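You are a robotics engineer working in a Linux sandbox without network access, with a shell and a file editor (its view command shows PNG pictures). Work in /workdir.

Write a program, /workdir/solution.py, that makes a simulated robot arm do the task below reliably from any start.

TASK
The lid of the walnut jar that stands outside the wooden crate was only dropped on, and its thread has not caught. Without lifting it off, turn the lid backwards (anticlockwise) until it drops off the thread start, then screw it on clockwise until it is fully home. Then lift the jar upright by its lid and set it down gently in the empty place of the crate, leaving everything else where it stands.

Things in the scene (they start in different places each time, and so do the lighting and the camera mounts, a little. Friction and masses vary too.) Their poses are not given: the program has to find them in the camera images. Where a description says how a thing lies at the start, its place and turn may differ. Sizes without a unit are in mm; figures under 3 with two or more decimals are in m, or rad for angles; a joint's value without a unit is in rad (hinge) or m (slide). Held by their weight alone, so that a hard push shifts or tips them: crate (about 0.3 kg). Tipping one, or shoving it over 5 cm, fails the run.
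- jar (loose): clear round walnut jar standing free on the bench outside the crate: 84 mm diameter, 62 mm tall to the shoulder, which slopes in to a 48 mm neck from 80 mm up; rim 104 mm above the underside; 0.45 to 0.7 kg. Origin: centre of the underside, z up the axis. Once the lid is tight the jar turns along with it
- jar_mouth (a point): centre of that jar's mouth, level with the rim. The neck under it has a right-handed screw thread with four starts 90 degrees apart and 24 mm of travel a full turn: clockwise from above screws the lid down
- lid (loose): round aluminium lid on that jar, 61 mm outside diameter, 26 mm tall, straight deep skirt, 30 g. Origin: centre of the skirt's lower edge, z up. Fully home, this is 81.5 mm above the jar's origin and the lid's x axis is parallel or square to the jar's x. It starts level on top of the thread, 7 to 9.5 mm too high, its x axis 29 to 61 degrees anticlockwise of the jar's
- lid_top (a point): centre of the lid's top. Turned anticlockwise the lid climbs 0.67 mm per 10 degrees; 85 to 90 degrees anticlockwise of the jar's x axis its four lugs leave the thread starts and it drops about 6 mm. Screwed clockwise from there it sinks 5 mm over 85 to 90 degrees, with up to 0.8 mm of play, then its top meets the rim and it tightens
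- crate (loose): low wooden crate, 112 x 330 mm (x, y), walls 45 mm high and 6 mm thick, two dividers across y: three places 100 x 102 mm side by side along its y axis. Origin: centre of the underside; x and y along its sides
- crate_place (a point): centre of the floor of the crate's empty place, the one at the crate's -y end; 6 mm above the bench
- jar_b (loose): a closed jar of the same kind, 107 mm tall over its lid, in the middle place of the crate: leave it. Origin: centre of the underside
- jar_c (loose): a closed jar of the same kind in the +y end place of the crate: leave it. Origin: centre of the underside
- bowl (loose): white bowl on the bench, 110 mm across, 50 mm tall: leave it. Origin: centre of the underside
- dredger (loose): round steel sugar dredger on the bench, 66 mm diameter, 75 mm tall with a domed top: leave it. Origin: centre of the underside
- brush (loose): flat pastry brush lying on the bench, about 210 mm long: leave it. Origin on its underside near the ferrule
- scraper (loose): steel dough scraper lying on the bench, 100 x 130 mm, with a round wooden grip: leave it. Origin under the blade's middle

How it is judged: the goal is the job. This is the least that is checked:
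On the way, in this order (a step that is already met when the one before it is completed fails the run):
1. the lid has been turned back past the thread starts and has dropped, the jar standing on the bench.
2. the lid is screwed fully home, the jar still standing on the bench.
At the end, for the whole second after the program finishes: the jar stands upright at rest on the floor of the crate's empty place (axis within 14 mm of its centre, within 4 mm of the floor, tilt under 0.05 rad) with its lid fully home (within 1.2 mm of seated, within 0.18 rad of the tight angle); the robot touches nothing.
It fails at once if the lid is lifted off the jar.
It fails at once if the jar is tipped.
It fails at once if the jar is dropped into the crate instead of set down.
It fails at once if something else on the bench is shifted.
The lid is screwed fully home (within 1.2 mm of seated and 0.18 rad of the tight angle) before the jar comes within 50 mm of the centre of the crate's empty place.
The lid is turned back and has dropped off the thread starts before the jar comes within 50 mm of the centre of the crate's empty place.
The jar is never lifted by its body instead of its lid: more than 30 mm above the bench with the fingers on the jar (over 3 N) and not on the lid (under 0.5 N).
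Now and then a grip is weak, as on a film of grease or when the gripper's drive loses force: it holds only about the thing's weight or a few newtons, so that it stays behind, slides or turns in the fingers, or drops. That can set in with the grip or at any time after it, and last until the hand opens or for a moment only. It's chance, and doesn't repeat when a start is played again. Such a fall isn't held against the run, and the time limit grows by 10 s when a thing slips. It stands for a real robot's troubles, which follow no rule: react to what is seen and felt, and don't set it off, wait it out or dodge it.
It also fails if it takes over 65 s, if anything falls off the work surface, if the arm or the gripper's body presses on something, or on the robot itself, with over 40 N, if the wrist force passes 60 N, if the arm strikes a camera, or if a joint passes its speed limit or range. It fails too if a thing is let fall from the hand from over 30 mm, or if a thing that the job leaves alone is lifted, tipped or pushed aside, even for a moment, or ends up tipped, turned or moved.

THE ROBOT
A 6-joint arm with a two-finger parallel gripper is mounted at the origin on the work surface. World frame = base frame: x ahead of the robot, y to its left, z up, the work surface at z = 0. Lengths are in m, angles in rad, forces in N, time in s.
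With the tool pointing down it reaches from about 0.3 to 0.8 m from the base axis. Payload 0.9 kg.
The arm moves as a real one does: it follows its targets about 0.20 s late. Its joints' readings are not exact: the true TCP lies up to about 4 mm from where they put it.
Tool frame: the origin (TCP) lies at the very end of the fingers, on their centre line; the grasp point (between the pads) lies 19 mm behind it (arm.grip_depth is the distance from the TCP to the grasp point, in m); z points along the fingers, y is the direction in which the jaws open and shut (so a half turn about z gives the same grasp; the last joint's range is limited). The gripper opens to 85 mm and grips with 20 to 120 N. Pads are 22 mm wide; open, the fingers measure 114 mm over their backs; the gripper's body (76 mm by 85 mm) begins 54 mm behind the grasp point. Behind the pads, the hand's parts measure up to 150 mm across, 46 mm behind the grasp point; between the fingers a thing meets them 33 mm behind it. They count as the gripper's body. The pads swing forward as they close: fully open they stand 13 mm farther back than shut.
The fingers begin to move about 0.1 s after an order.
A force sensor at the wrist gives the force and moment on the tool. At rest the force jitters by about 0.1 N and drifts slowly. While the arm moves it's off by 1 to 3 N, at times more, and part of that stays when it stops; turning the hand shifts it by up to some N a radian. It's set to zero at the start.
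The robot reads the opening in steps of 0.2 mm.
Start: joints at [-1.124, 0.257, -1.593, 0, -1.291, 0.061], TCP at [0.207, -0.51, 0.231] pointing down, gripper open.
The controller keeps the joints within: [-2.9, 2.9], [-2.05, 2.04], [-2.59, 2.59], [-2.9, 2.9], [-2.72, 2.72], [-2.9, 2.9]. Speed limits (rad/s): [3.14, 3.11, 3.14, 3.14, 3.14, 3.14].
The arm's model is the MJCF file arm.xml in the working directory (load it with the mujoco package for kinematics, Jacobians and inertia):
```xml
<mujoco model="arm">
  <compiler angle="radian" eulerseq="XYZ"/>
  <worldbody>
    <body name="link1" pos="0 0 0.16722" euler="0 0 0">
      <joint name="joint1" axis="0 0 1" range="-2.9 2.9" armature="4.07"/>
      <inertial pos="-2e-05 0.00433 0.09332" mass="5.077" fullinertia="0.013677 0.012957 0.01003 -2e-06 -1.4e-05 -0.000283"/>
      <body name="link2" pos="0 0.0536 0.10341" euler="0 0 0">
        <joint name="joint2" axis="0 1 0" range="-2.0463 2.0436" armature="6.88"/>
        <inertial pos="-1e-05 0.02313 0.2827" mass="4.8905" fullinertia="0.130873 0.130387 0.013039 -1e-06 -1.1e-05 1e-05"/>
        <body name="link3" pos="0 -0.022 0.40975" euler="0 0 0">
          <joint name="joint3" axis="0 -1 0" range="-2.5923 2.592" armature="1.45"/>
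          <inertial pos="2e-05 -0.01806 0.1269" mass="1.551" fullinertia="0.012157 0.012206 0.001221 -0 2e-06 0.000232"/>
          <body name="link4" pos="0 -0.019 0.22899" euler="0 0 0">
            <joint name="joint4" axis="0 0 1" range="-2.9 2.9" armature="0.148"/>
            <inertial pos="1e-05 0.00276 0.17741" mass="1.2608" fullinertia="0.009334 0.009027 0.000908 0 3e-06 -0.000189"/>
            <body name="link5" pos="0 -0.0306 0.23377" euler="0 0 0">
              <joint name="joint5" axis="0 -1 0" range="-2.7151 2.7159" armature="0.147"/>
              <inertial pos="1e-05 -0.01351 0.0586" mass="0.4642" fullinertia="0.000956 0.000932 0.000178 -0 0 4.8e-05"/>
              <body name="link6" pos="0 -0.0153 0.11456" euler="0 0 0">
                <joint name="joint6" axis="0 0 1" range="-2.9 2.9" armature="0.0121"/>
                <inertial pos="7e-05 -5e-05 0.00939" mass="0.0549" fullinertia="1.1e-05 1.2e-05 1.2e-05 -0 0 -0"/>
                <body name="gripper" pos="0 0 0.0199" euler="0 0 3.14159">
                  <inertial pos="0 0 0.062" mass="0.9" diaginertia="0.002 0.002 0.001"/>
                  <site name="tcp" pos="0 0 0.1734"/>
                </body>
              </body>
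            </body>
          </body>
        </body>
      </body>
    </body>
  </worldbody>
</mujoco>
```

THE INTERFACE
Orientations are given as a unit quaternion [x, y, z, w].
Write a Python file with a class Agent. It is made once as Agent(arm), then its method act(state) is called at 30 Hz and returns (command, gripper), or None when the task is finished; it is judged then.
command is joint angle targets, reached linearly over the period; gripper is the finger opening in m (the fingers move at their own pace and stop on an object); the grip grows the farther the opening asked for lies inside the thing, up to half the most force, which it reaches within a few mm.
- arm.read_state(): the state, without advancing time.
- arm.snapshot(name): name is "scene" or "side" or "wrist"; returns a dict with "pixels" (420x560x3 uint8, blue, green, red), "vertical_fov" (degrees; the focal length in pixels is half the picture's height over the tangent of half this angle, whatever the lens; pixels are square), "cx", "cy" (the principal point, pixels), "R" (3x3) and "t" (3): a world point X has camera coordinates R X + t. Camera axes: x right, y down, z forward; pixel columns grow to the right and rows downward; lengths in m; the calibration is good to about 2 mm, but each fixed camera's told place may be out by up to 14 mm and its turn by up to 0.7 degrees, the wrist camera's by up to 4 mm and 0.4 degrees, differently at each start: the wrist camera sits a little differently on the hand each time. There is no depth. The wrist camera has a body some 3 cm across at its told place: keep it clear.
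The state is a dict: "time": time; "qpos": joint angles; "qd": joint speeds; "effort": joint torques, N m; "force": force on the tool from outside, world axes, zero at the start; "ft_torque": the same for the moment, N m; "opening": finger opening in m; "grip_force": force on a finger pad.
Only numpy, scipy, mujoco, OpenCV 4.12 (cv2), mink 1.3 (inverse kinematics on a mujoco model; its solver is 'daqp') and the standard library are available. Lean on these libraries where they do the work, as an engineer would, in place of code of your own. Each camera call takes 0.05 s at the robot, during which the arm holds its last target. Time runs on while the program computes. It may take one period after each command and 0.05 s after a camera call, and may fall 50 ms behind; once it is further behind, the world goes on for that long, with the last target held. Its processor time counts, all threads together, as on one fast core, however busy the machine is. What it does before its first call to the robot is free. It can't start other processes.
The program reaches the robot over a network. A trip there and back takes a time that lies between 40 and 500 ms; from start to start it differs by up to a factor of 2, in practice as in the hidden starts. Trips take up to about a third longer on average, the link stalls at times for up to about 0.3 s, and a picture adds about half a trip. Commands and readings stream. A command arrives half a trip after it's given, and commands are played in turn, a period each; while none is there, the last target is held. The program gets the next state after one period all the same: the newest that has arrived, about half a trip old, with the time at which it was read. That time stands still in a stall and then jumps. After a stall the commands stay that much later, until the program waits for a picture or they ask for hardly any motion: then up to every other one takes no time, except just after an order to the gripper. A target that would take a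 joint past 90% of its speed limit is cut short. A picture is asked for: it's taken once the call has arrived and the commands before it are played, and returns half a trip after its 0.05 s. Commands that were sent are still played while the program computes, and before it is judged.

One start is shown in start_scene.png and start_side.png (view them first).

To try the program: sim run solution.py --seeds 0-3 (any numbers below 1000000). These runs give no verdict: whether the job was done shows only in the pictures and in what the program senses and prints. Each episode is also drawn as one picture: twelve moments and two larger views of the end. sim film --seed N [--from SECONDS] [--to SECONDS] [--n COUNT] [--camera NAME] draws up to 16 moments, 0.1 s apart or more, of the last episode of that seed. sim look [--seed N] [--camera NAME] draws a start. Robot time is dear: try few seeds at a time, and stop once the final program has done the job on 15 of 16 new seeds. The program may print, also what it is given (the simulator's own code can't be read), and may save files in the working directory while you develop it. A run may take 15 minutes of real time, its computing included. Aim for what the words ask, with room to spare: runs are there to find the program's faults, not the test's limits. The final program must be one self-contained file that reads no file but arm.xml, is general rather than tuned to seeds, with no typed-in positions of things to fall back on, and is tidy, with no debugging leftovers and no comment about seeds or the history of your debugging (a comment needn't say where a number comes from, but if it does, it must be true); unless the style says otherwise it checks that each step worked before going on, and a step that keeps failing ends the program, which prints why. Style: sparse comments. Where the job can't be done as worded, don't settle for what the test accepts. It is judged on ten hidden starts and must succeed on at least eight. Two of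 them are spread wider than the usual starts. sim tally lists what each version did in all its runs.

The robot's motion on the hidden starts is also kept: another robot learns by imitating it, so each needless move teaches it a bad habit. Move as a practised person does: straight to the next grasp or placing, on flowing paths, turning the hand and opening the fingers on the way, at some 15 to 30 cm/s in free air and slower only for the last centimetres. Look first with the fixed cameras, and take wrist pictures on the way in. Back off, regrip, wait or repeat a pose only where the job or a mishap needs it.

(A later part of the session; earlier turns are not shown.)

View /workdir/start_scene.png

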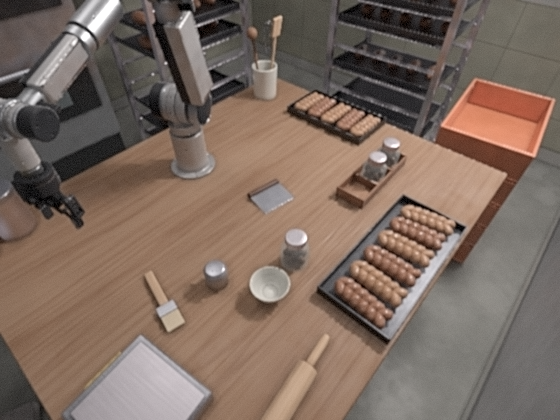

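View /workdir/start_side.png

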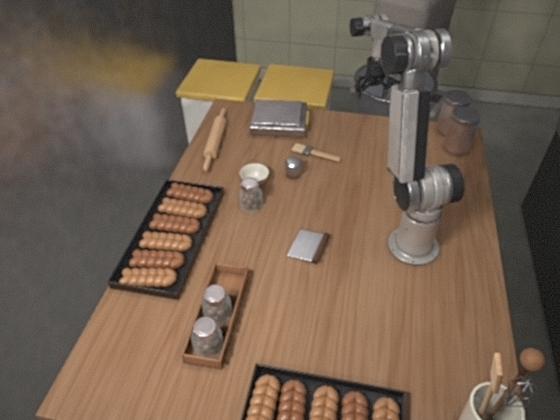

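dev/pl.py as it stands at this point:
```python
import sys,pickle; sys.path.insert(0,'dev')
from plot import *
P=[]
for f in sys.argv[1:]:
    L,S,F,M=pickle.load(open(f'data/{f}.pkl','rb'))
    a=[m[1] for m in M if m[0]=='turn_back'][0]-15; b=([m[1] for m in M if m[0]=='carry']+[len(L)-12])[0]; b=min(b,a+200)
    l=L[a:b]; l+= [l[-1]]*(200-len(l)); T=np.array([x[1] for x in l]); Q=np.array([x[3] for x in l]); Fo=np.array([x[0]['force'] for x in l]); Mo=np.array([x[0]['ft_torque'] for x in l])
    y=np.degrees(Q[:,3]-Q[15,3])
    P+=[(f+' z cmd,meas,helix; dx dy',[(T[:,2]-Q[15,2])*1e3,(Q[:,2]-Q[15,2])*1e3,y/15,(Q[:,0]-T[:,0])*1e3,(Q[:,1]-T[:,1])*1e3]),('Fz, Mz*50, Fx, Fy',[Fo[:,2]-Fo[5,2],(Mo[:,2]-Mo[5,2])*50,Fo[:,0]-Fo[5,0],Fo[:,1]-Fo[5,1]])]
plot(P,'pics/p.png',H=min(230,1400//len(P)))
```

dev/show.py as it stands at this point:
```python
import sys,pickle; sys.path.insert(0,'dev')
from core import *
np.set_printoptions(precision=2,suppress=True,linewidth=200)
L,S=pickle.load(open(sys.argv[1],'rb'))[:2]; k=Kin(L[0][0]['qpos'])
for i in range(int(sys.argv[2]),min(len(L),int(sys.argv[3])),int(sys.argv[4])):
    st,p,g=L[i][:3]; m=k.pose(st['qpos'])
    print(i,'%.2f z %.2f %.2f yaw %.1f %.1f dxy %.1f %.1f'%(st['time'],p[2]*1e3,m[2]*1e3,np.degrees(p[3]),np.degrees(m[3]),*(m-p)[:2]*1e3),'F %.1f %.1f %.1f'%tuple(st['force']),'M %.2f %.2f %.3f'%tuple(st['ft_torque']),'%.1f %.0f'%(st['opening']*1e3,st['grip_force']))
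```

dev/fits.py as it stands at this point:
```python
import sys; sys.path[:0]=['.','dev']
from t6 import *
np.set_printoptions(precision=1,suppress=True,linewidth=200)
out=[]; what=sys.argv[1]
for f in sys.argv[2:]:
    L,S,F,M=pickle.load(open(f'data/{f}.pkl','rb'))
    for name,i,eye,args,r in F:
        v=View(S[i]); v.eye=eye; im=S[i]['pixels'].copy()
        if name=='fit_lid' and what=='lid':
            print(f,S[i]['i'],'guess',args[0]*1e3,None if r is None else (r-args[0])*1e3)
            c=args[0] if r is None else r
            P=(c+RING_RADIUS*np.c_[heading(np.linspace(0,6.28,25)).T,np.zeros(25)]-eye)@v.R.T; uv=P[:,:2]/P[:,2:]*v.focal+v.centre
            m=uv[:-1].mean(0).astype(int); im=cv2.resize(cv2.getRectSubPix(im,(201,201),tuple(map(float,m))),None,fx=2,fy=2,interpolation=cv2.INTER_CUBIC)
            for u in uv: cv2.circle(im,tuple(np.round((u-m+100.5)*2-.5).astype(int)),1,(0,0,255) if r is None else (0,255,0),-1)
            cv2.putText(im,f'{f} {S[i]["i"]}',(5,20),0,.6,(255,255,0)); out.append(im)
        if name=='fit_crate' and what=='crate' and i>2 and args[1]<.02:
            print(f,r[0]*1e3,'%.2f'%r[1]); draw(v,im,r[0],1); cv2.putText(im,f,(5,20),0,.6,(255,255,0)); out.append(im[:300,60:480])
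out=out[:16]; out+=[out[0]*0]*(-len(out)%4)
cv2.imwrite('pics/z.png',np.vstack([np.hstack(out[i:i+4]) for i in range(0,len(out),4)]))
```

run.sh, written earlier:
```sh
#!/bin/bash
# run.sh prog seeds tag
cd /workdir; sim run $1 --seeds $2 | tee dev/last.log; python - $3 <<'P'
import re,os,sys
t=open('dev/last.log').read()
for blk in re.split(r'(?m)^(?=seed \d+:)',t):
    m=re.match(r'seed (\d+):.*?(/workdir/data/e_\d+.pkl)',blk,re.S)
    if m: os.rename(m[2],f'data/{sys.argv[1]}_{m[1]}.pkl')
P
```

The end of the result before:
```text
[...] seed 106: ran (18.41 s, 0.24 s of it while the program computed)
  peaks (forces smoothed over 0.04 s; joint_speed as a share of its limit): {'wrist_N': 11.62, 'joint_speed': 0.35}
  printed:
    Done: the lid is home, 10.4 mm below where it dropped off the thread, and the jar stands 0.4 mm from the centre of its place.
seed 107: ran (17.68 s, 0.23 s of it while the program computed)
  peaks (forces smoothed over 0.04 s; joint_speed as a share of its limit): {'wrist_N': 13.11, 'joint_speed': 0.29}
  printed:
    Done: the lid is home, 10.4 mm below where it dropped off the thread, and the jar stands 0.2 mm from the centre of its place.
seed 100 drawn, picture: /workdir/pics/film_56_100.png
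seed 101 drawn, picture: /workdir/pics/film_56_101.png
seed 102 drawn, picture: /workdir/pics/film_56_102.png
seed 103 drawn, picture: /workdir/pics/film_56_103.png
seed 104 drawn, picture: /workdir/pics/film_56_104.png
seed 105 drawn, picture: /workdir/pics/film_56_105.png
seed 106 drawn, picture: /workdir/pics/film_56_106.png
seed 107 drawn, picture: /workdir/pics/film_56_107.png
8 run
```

```bash
cd /workdir; sim film --seed 104 --from 5.2 --to 9.8 --n 16 --camera wrist; dev/run.sh dev/wrapd.py 104 g; python dev/pl.py g_104
```

```text
picture: /workdir/pics/part_2_104.png
seed 104: ran (17.47 s, 0.25 s of it while the program computed)
  peaks (forces smoothed over 0.04 s; joint_speed as a share of its limit): {'wrist_N': 13.22, 'joint_speed': 0.28}
  printed:
    Done: the lid is home, 10.4 mm below where it dropped off the thread, and the jar stands 0.6 mm from the centre of its place.
    reach@0/0.0 grasp@73/3.2 turn_back@123/5.0 screw_home@185/7.3 carry@274/10.3 set_down@338/12.7
    {'crest_top': np.float64(0.1162), 'home_top': np.float64(0.1058), 'hold': np.float64(0.031), 'offset': array([0.   , 0.   , 0.031]), 'crate': array([0.5263, 0.1714, 1.3408])}
    /workdir/data/e_220902126740.pkl
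seed 104 drawn, picture: /workdir/pics/film_57_104.png
1 run
```

View /workdir/pics/part_2_104.png

View /workdir/pics/p.png

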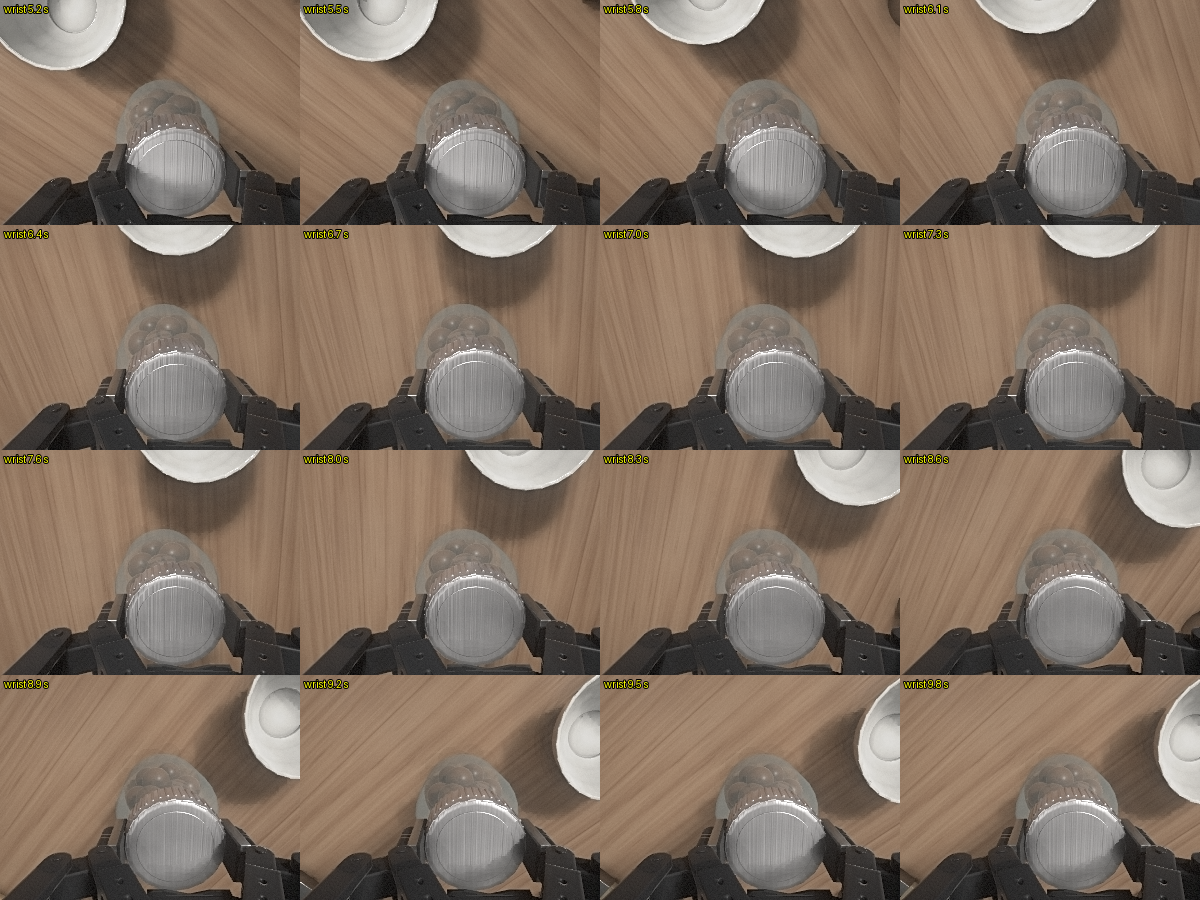

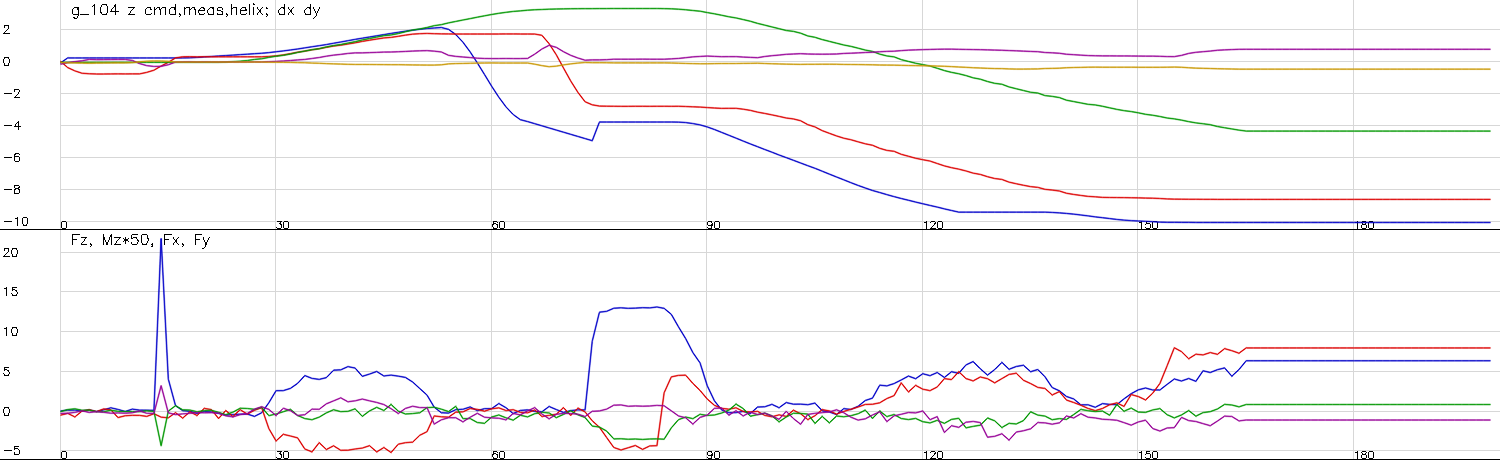

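```bash
cd /workdir; sim run solution.py --seeds 108-115; python - <<'E'
import cv2,glob,numpy as np
out=[]
for s in range(100,116):
    f=sorted(glob.glob(f'/workdir/pics/film_*_{s}.png'))[0]; im=cv2.imread(f)
    a=cv2.resize(im[675:,:600],(240,180),interpolation=cv2.INTER_AREA); t=cv2.resize(im[70:200,90:260],(235,180)); e=cv2.resize(im[520:650,990:1160],(235,180))
    out.append(np.hstack([t,e,a]))
cv2.imwrite('/workdir/pics/z.png',np.vstack([np.hstack(out[i:i+2]) for i in range(0,16,2)]))
E
```

View /workdir/pics/z.png

```text
seed 108: ran (19.41 s, 0.51 s of it while the program computed)
  peaks (forces smoothed over 0.04 s; joint_speed as a share of its limit): {'wrist_N': 14.42, 'joint_speed': 0.27}
  printed:
    Done: the lid is home, 10.4 mm below where it dropped off the thread, and the jar stands 0.7 mm from the centre of its place.
seed 109: ran (26.86 s, 0.26 s of it while the program computed)
  peaks (forces smoothed over 0.04 s; joint_speed as a share of its limit): {'wrist_N': 11.62, 'joint_speed': 0.34}
  printed:
    At 8.8 s the fingers slid down the lid.
    Done: the lid is home, 10.2 mm below where it dropped off the thread, and the jar stands 1.4 mm from the centre of its place.
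seed 110: ran (19.19 s, 0.46 s of it while the program computed)
  peaks (forces smoothed over 0.04 s; joint_speed as a share of its limit): {'wrist_N': 10.32, 'joint_speed': 0.28}
  printed:
    Done: the lid is home, 10.4 mm below where it dropped off the thread, and the jar stands 0.4 mm from the centre of its place.
seed 111: ran (29.22 s, 0.4 s of it while the program computed)
  peaks (forces smoothed over 0.04 s; joint_speed as a share of its limit): {'wrist_N': 20.42, 'joint_speed': 0.47}
  printed:
    At 11.2 s the lid did not drop.
    Done: the lid is home, 10.3 mm below where it dropped off the thread, and the jar stands 0.2 mm from the centre of its place.
seed 112: ran (18.96 s, 0.32 s of it while the program computed)
  peaks (forces smoothed over 0.04 s; joint_speed as a share of its limit): {'wrist_N': 11.47, 'joint_speed': 0.28}
  printed:
    Done: the lid is home, 10.4 mm below where it dropped off the thread, and the jar stands 0.4 mm from the centre of its place.
seed 113: ran (18.83 s, 0.27 s of it while the program computed)
  peaks (forces smoothed over 0.04 s; joint_speed as a share of its limit): {'wrist_N': 13.69, 'joint_speed': 0.36}
  printed:
    Done: the lid is home, 10.4 mm below where it dropped off the thread, and the jar stands 0.5 mm from the centre of its place.
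seed 114: ran (18.32 s, 0.47 s of it while the program computed)
  peaks (forces smoothed over 0.04 s; joint_speed as a share of its limit): {'wrist_N': 11.95, 'joint_speed': 0.35}
  printed:
    Done: the lid is home, 10.4 mm below where it dropped off the thread, and the jar stands 0.5 mm from the centre of its place.
seed 115: ran (18.24 s, 0.43 s of it while the program computed)
  peaks (forces smoothed over 0.04 s; joint_speed as a share of its limit): {'wrist_N': 9.96, 'joint_speed': 0.28}
  printed:
    Done: the lid is home, 10.4 mm below where it dropped off the thread, and the jar stands 0.1 mm from the centre of its place.
seed 108 drawn, picture: /workdir/pics/film_65_108.png
seed 109 drawn, picture: /workdir/pics/film_65_109.png
seed 110 drawn, picture: /workdir/pics/film_65_110.png
seed 111 drawn, picture: /workdir/pics/film_65_111.png
seed 112 drawn, picture: /workdir/pics/film_65_112.png
seed 113 drawn, picture: /workdir/pics/film_65_113.png
seed 114 drawn, picture: /workdir/pics/film_65_114.png
seed 115 drawn, picture: /workdir/pics/film_65_115.png
8 run
```

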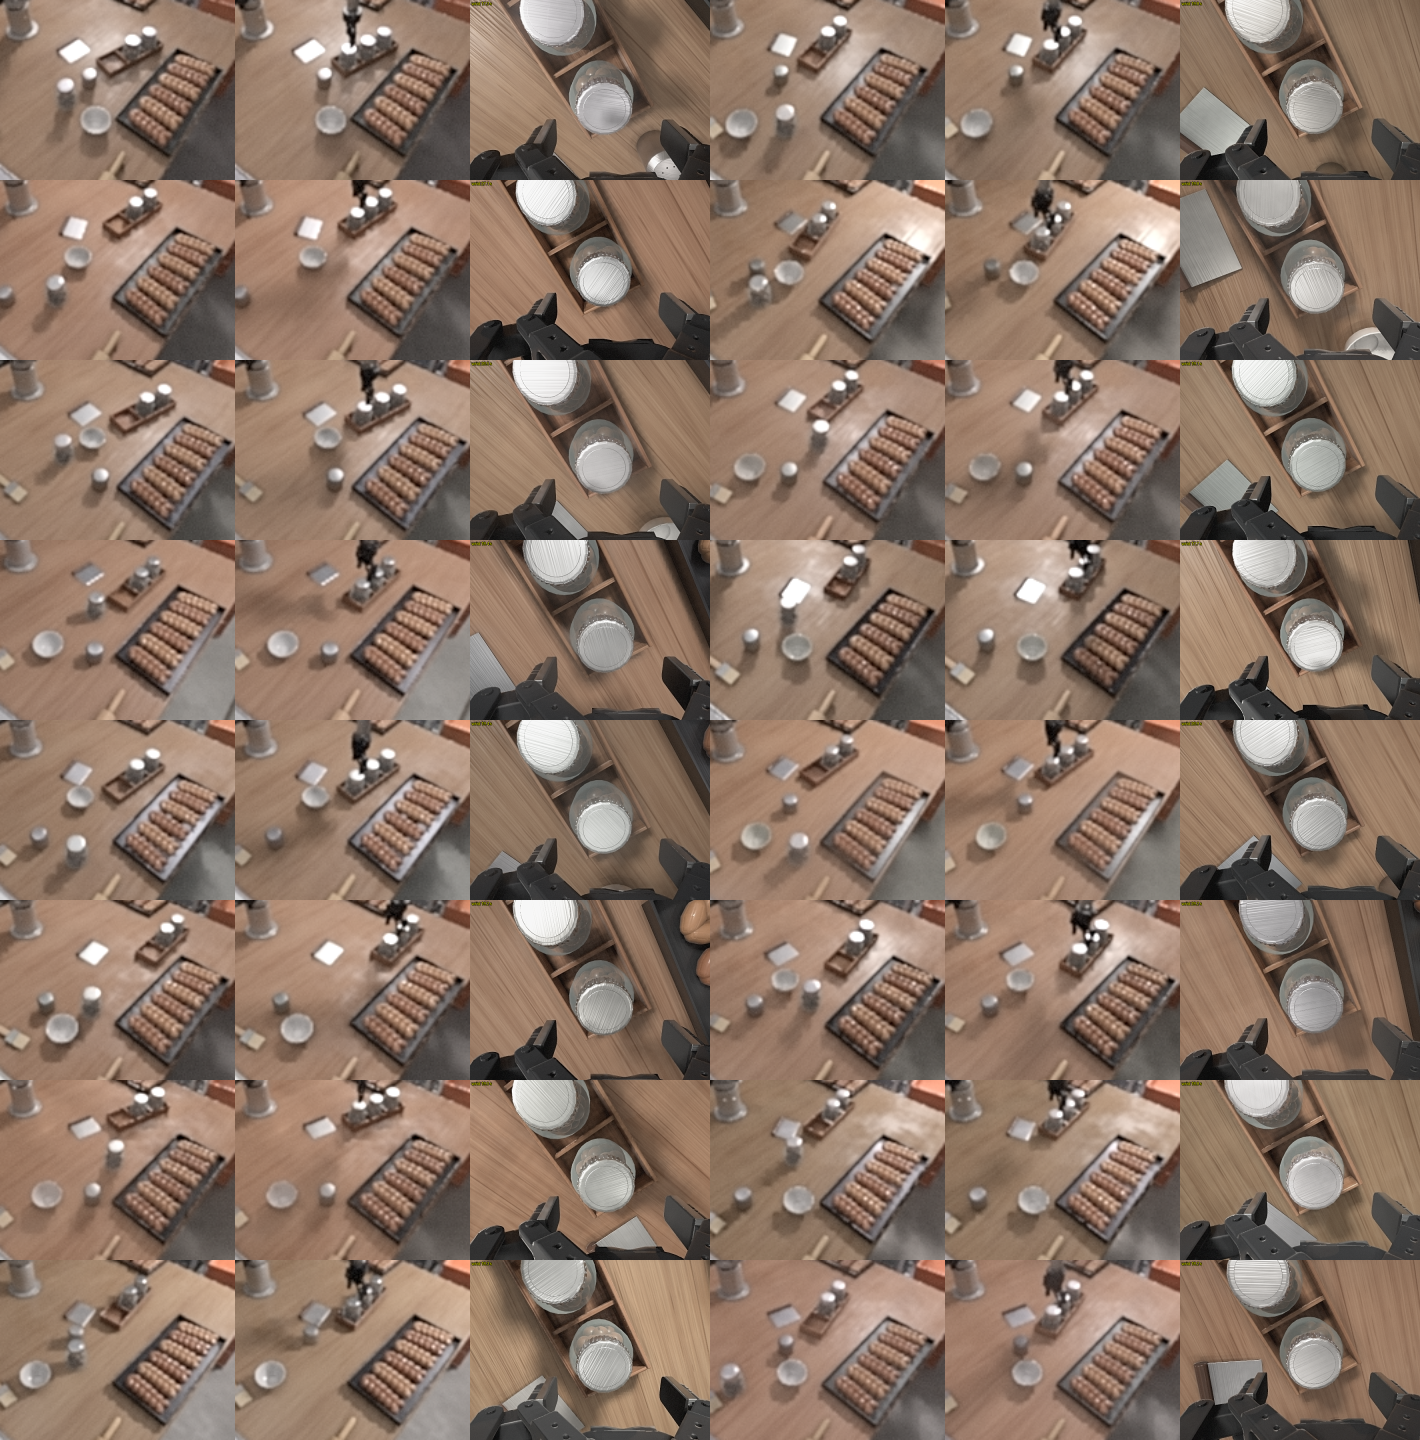

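```bash
cd /workdir; sim film --seed 111 --from 6.2 --to 9.2 --n 16 --camera wrist
```

```text
picture: /workdir/pics/part_3_111.png
```

View /workdir/pics/part_3_111.png

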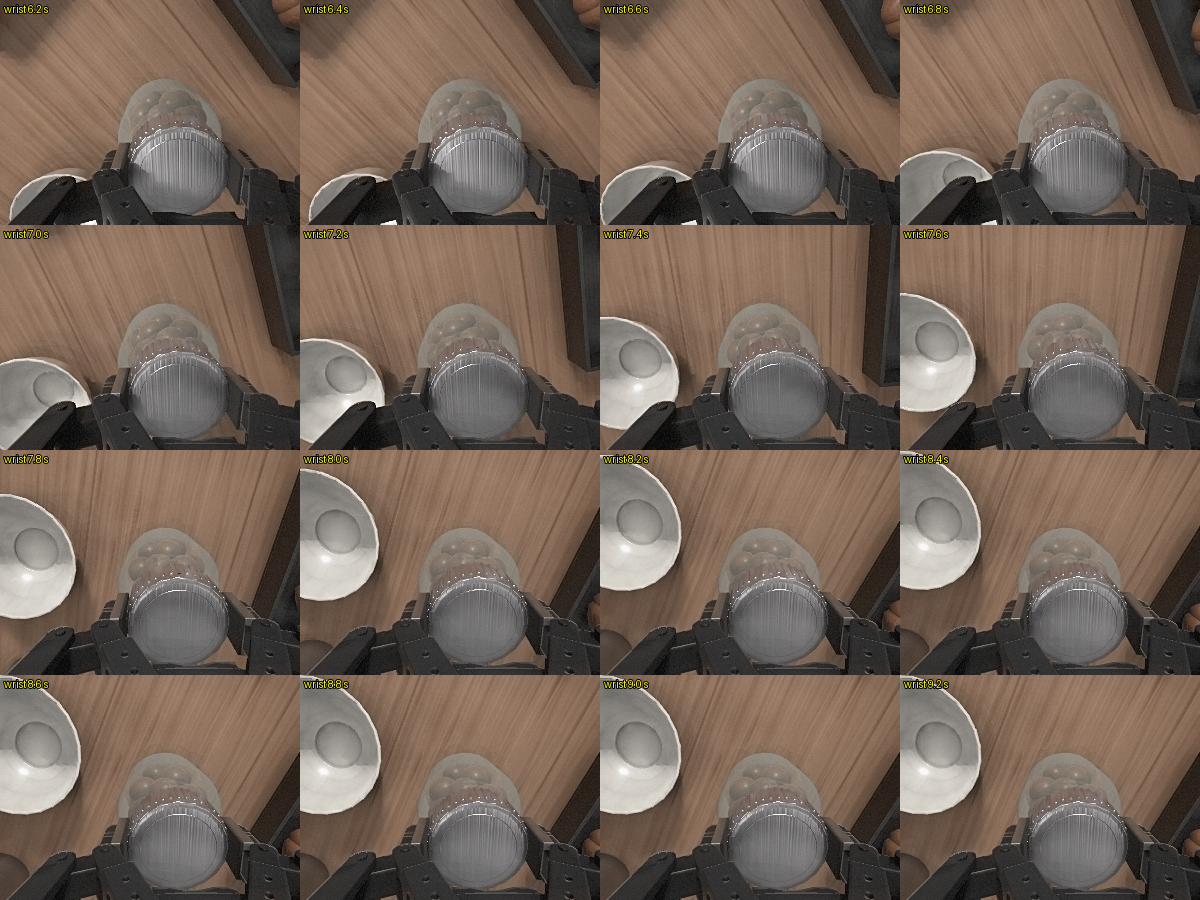

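```bash
cd /workdir; dev/run.sh dev/wrapd.py 111 g; python - <<'E'
import pickle,glob,numpy as np
for f in sorted(glob.glob('data/[bcdfgi]_*.pkl')):
    L,S,F,M=pickle.load(open(f,'rb'))
    b=[m[1] for m in M if m[0]=='screw_home'][0]; z=np.array([x[3][2] for x in L[b-45:b]]); p=np.array([x[4] for x in L[b-45:b]]); k=z.argmax()
    d=(z[k]-z[k:])*1e3; p=p[k:]; m=(d>.3)&(d<d[-1]-.7)
    print(f,'drop %.1f'%d[-1],'max on the way %.1f'%(p[m].max() if m.any() else -9))
E
python dev/pl.py g_111
```

View /workdir/pics/p.png

```text
seed 111: ran (31.52 s, 0.38 s of it while the program computed)
  peaks (forces smoothed over 0.04 s; joint_speed as a share of its limit): {'wrist_N': 11.99, 'joint_speed': 0.36}
  printed:
    At 8.9 s the fingers slid down the lid.
    At 14.9 s the fingers slid down the lid.
    Done: the lid is home, 10.3 mm below where it dropped off the thread, and the jar stands 1.1 mm from the centre of its place.
    reach@0/0.0 grasp@92/4.0 turn_back@147/6.1 recover@229/8.9 reach@238/9.2 grasp@272/10.3 turn_back@312/11.9 recover@403/14.9 reach@412/15.2 grasp@451/16.5 turn_back@491/18.2 screw_home@575/21.2 carry@670/24.4 set_down@726/26.5
    {'crest_top': np.float64(0.1161), 'home_top': np.float64(0.1058), 'hold': np.float64(0.031), 'offset': array([0.   , 0.   , 0.031]), 'crate': array([0.5614, 0.1702, 1.6711])}
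    /workdir/data/e_221368506938.pkl
seed 111 drawn, picture: /workdir/pics/film_66_111.png
1 run
data/b_2.pkl drop 4.3 max on the way 1.2
data/b_3.pkl drop 4.4 max on the way -0.2
data/b_4.pkl drop 4.5 max on the way 0.0
data/b_5.pkl drop 4.8 max on the way 0.2
data/c_13.pkl drop 4.5 max on the way -0.0
data/c_14.pkl drop 4.6 max on the way 3.2
data/c_15.pkl drop 8.4 max on the way 4.5
data/c_16.pkl drop 4.4 max on the way 0.6
data/d_14.pkl drop 4.5 max on the way 0.1
data/d_15.pkl drop 4.2 max on the way 0.6
data/d_16.pkl drop 3.5 max on the way 2.8
data/d_17.pkl drop 4.8 max on the way -0.2
data/f_17.pkl drop 4.1 max on the way 2.1
data/f_18.pkl drop 4.5 max on the way -0.1
data/f_19.pkl drop 4.5 max on the way -0.3
data/f_20.pkl drop 4.4 max on the way 1.0
data/g_104.pkl drop 4.6 max on the way 0.5
data/g_111.pkl drop 4.2 max on the way 0.5
data/i_10.pkl drop 4.6 max on the way -0.4
data/i_11.pkl drop 4.7 max on the way 1.7
data/i_12.pkl drop 4.6 max on the way 0.3
data/i_6.pkl drop 4.2 max on the way 1.8
data/i_7.pkl drop 4.4 max on the way -0.2
data/i_8.pkl drop 4.2 max on the way 3.2
data/i_9.pkl drop 4.4 max on the way -0.1
```

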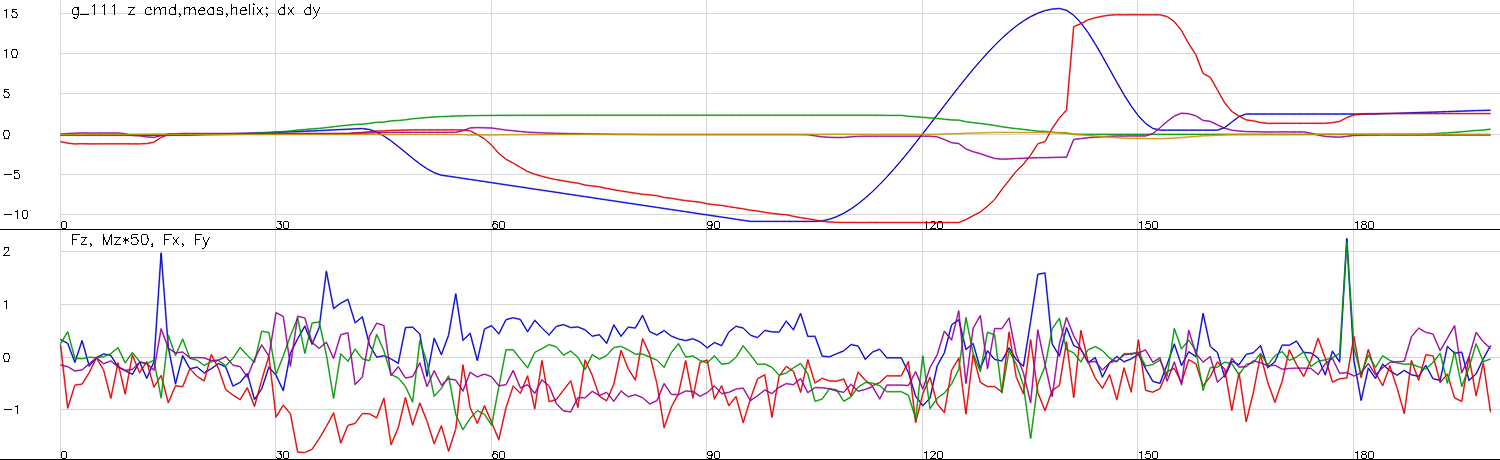

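```bash
cd /workdir; python dev/show.py data/g_111.pkl 143 230 8; echo; python dev/show.py data/g_111.pkl 308 404 6; echo; python dev/show.py data/d_16.pkl 118 166 4; python dev/fits.py lid g_111; sim tally | tail -20
```

```text
143 5.97 z 82.33 81.26 yaw 49.1 49.1 dxy -0.2 0.0 F -1.6 0.7 0.1 M -0.00 -0.02 -0.004 74.0 0
151 6.27 z 82.37 82.51 yaw 52.9 49.1 dxy 0.1 0.0 F -1.6 0.8 0.0 M -0.01 -0.02 -0.005 59.6 64
159 6.53 z 82.60 82.50 yaw 63.6 50.9 dxy 0.1 0.0 F -1.6 0.8 -0.6 M -0.01 -0.03 -0.017 60.8 5
167 6.79 z 82.86 82.52 yaw 74.3 59.7 dxy 0.1 0.0 F -0.9 1.1 0.4 M 0.01 0.01 -0.033 60.8 5
175 7.05 z 83.03 82.75 yaw 84.0 69.9 dxy 0.2 0.0 F -1.6 1.2 0.4 M 0.03 -0.01 -0.020 60.8 5
183 7.33 z 78.17 82.99 yaw 85.1 80.8 dxy 0.3 -0.0 F -1.6 0.3 -0.2 M 0.01 -0.04 -0.022 61.0 5
191 7.59 z 76.58 81.88 yaw 85.1 84.6 dxy 0.8 -0.0 F -2.6 0.5 0.7 M 0.01 0.04 -0.017 61.0 5
199 7.87 z 75.51 77.23 yaw 85.1 85.0 dxy 0.2 0.0 F -1.4 0.4 0.7 M -0.01 -0.12 0.001 61.0 5
207 8.12 z 74.45 75.92 yaw 85.1 85.1 dxy 0.1 0.0 F -1.6 0.1 0.6 M -0.02 -0.14 -0.013 61.0 5
215 8.38 z 73.38 74.84 yaw 85.1 85.1 dxy 0.0 0.0 F -1.6 -0.0 0.6 M -0.01 -0.12 -0.008 61.0 5
223 8.67 z 72.31 73.70 yaw 85.1 85.1 dxy 0.0 0.0 F -1.5 0.3 0.5 M -0.02 -0.12 -0.014 61.0 5

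308 11.78 z 84.96 83.81 yaw 49.5 49.5 dxy -0.2 0.0 F -1.6 0.7 -0.1 M -0.01 -0.02 0.001 72.8 0
314 11.97 z 84.96 85.00 yaw 51.1 49.5 dxy -0.1 0.0 F -1.5 0.7 -0.0 M -0.01 -0.02 0.005 59.6 64
320 12.17 z 85.11 85.01 yaw 58.7 49.6 dxy -0.1 0.0 F -1.7 1.2 -0.1 M -0.02 -0.03 0.001 60.6 16
326 12.38 z 85.28 85.01 yaw 66.7 53.4 dxy -0.1 0.0 F -1.4 1.4 0.3 M -0.02 -0.01 -0.014 60.8 12
332 12.55 z 85.46 85.01 yaw 74.7 59.5 dxy -0.1 0.0 F -1.7 0.7 0.4 M -0.01 -0.05 -0.013 60.8 12
338 12.78 z 85.66 85.06 yaw 82.8 68.3 dxy -0.0 0.0 F -1.7 0.1 -0.3 M -0.01 -0.02 -0.010 60.8 12
344 12.97 z 85.84 85.35 yaw 90.8 76.3 dxy 0.0 0.0 F -1.9 -0.3 -0.5 M -0.01 -0.03 -0.011 60.8 12
350 13.16 z 85.51 85.47 yaw 97.2 83.7 dxy 0.1 0.0 F -2.5 1.1 0.5 M -0.01 -0.03 -0.002 60.8 12
356 13.31 z 81.50 85.56 yaw 97.6 89.7 dxy 0.1 0.0 F -1.8 -0.2 0.3 M -0.01 -0.03 -0.012 60.8 12
362 13.55 z 79.68 85.57 yaw 97.6 96.2 dxy 0.1 0.0 F -2.3 0.6 0.1 M -0.01 -0.02 -0.002 60.8 12
368 13.76 z 78.88 82.61 yaw 97.6 97.4 dxy 0.4 -0.0 F -2.3 -0.0 -0.7 M -0.05 0.04 -0.004 60.8 10
374 13.97 z 78.08 79.93 yaw 97.6 97.5 dxy 0.2 0.0 F -2.4 -0.1 1.6 M -0.01 0.01 -0.039 60.8 12
380 14.18 z 77.28 78.81 yaw 97.6 97.6 dxy 0.2 0.0 F -2.1 0.3 1.5 M 0.00 -0.04 -0.028 60.8 12
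386 14.38 z 76.48 77.95 yaw 97.6 97.6 dxy 0.1 0.0 F -2.0 0.2 1.3 M 0.01 -0.08 -0.035 60.8 12
392 14.57 z 75.68 77.16 yaw 97.6 97.6 dxy 0.1 0.0 F -1.6 0.1 1.6 M -0.01 -0.12 -0.029 60.8 13
398 14.76 z 74.88 76.39 yaw 97.6 97.6 dxy 0.1 0.0 F -1.5 0.1 1.6 M 0.02 -0.16 -0.017 60.8 13

118 4.99 z 83.78 83.81 yaw 33.2 33.2 dxy 0.1 -0.1 F 1.5 1.9 -0.1 M 0.09 -0.06 0.025 62.2 0
122 5.12 z 83.78 84.26 yaw 34.7 33.2 dxy 0.4 -0.2 F 1.3 1.6 5.9 M 0.03 0.01 0.009 59.6 63
126 5.25 z 83.78 84.22 yaw 39.7 33.2 dxy 0.4 -0.1 F 2.7 1.4 0.9 M 0.04 -0.18 0.039 59.8 51
130 5.39 z 83.78 84.18 yaw 45.0 34.7 dxy 0.3 -0.1 F 1.4 1.7 -1.0 M 0.07 -0.08 0.031 60.8 10
134 5.53 z 83.78 84.17 yaw 50.4 38.4 dxy 0.3 -0.1 F 1.1 2.2 -0.2 M 0.12 -0.04 0.035 60.8 6
138 5.66 z 83.96 84.18 yaw 55.7 43.2 dxy 0.3 -0.1 F 0.9 2.8 1.1 M 0.16 -0.06 0.015 60.8 9
142 5.79 z 84.15 84.18 yaw 61.1 48.4 dxy 0.3 -0.1 F 1.0 2.5 0.5 M 0.15 -0.05 0.006 60.8 10
146 5.92 z 84.33 84.19 yaw 66.4 53.3 dxy 0.3 -0.1 F 0.8 2.8 1.0 M 0.14 -0.08 0.015 60.8 10
150 6.27 z 82.97 83.97 yaw 67.9 65.4 dxy 0.2 -0.0 F 1.3 4.8 9.5 M 0.35 -0.11 -0.148 59.8 63
154 6.62 z 83.89 83.89 yaw 67.9 67.6 dxy 0.2 0.2 F -0.9 5.4 10.9 M 0.51 0.37 -0.218 59.8 63
158 6.76 z 83.89 83.88 yaw 67.9 67.7 dxy 0.2 0.2 F -0.8 5.1 10.7 M 0.49 0.38 -0.195 59.8 63
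162 6.87 z 83.89 84.01 yaw 67.9 67.8 dxy 0.3 0.2 F -0.4 4.4 6.2 M 0.37 0.27 -0.125 59.8 63
g_111 92 guess [602. -87. 116.] [-3.2  5.4 -3. ]
g_111 272 guess [598.8 -81.6 113. ] [-0.1  0.5  2.6]
g_111 451 guess [598.7 -81.1 115.7] [-0.1 -0.1 -2.6]
g_111 574 guess [599.1 -81.2 111.9] [0.1 0.1 0.1]
g_111 723 guess [582.4  90.2 200.4] [ 0.  -0.3 -0.2]
g_111 826 guess [561.7 170.4 111.8] [ 0.3  0.7 -0. ]
version 1, dev/cap.py: 2 runs, on seeds 0-1; peak wrist force 0 N, highest fall 0 mm, largest shift of a thing to be left alone 0 mm
version 2, dev/cap.py: 16 runs, on seeds 2-17; peak wrist force 0 N, highest fall 0 mm, largest shift of a thing to be left alone 0 mm
version 3, dev/e1.py: 2 runs, on seeds 0-1; peak wrist force 1 N, highest fall 0 mm, largest shift of a thing to be left alone 0 mm
version 4, dev/e2.py: 1 runs, on seeds 0; peak wrist force 28 N, highest fall 0 mm, largest shift of a thing to be left alone 0 mm
version 5, dev/wrapd.py: 3 runs, on seeds 0-2; peak wrist force 21 N, highest fall 1 mm, largest shift of a thing to be left alone 0 mm
version 6, dev/wrapd.py: 4 runs, on seeds 2-5; peak wrist force 25 N, highest fall 1 mm, largest shift of a thing to be left alone 0 mm
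version 7, dev/inj.py: 8 runs, on seeds 6-12; peak wrist force 60 N, highest fall 78 mm, largest shift of a thing to be left alone 28 mm
version 8, dev/wrapd.py: 6 runs, on seeds 13-16,104,111; peak wrist force 21 N, highest fall 1 mm, largest shift of a thing to be left alone 0 mm
version 9, dev/stall.py: 8 runs, on seeds 14-20; peak wrist force 25 N, highest fall 1 mm, largest shift of a thing to be left alone 0 mm
version 10, solution.py as it stands: 16 runs, on seeds 100-115; peak wrist force 26 N, highest fall 1 mm, largest shift of a thing to be left alone 0 mm
```

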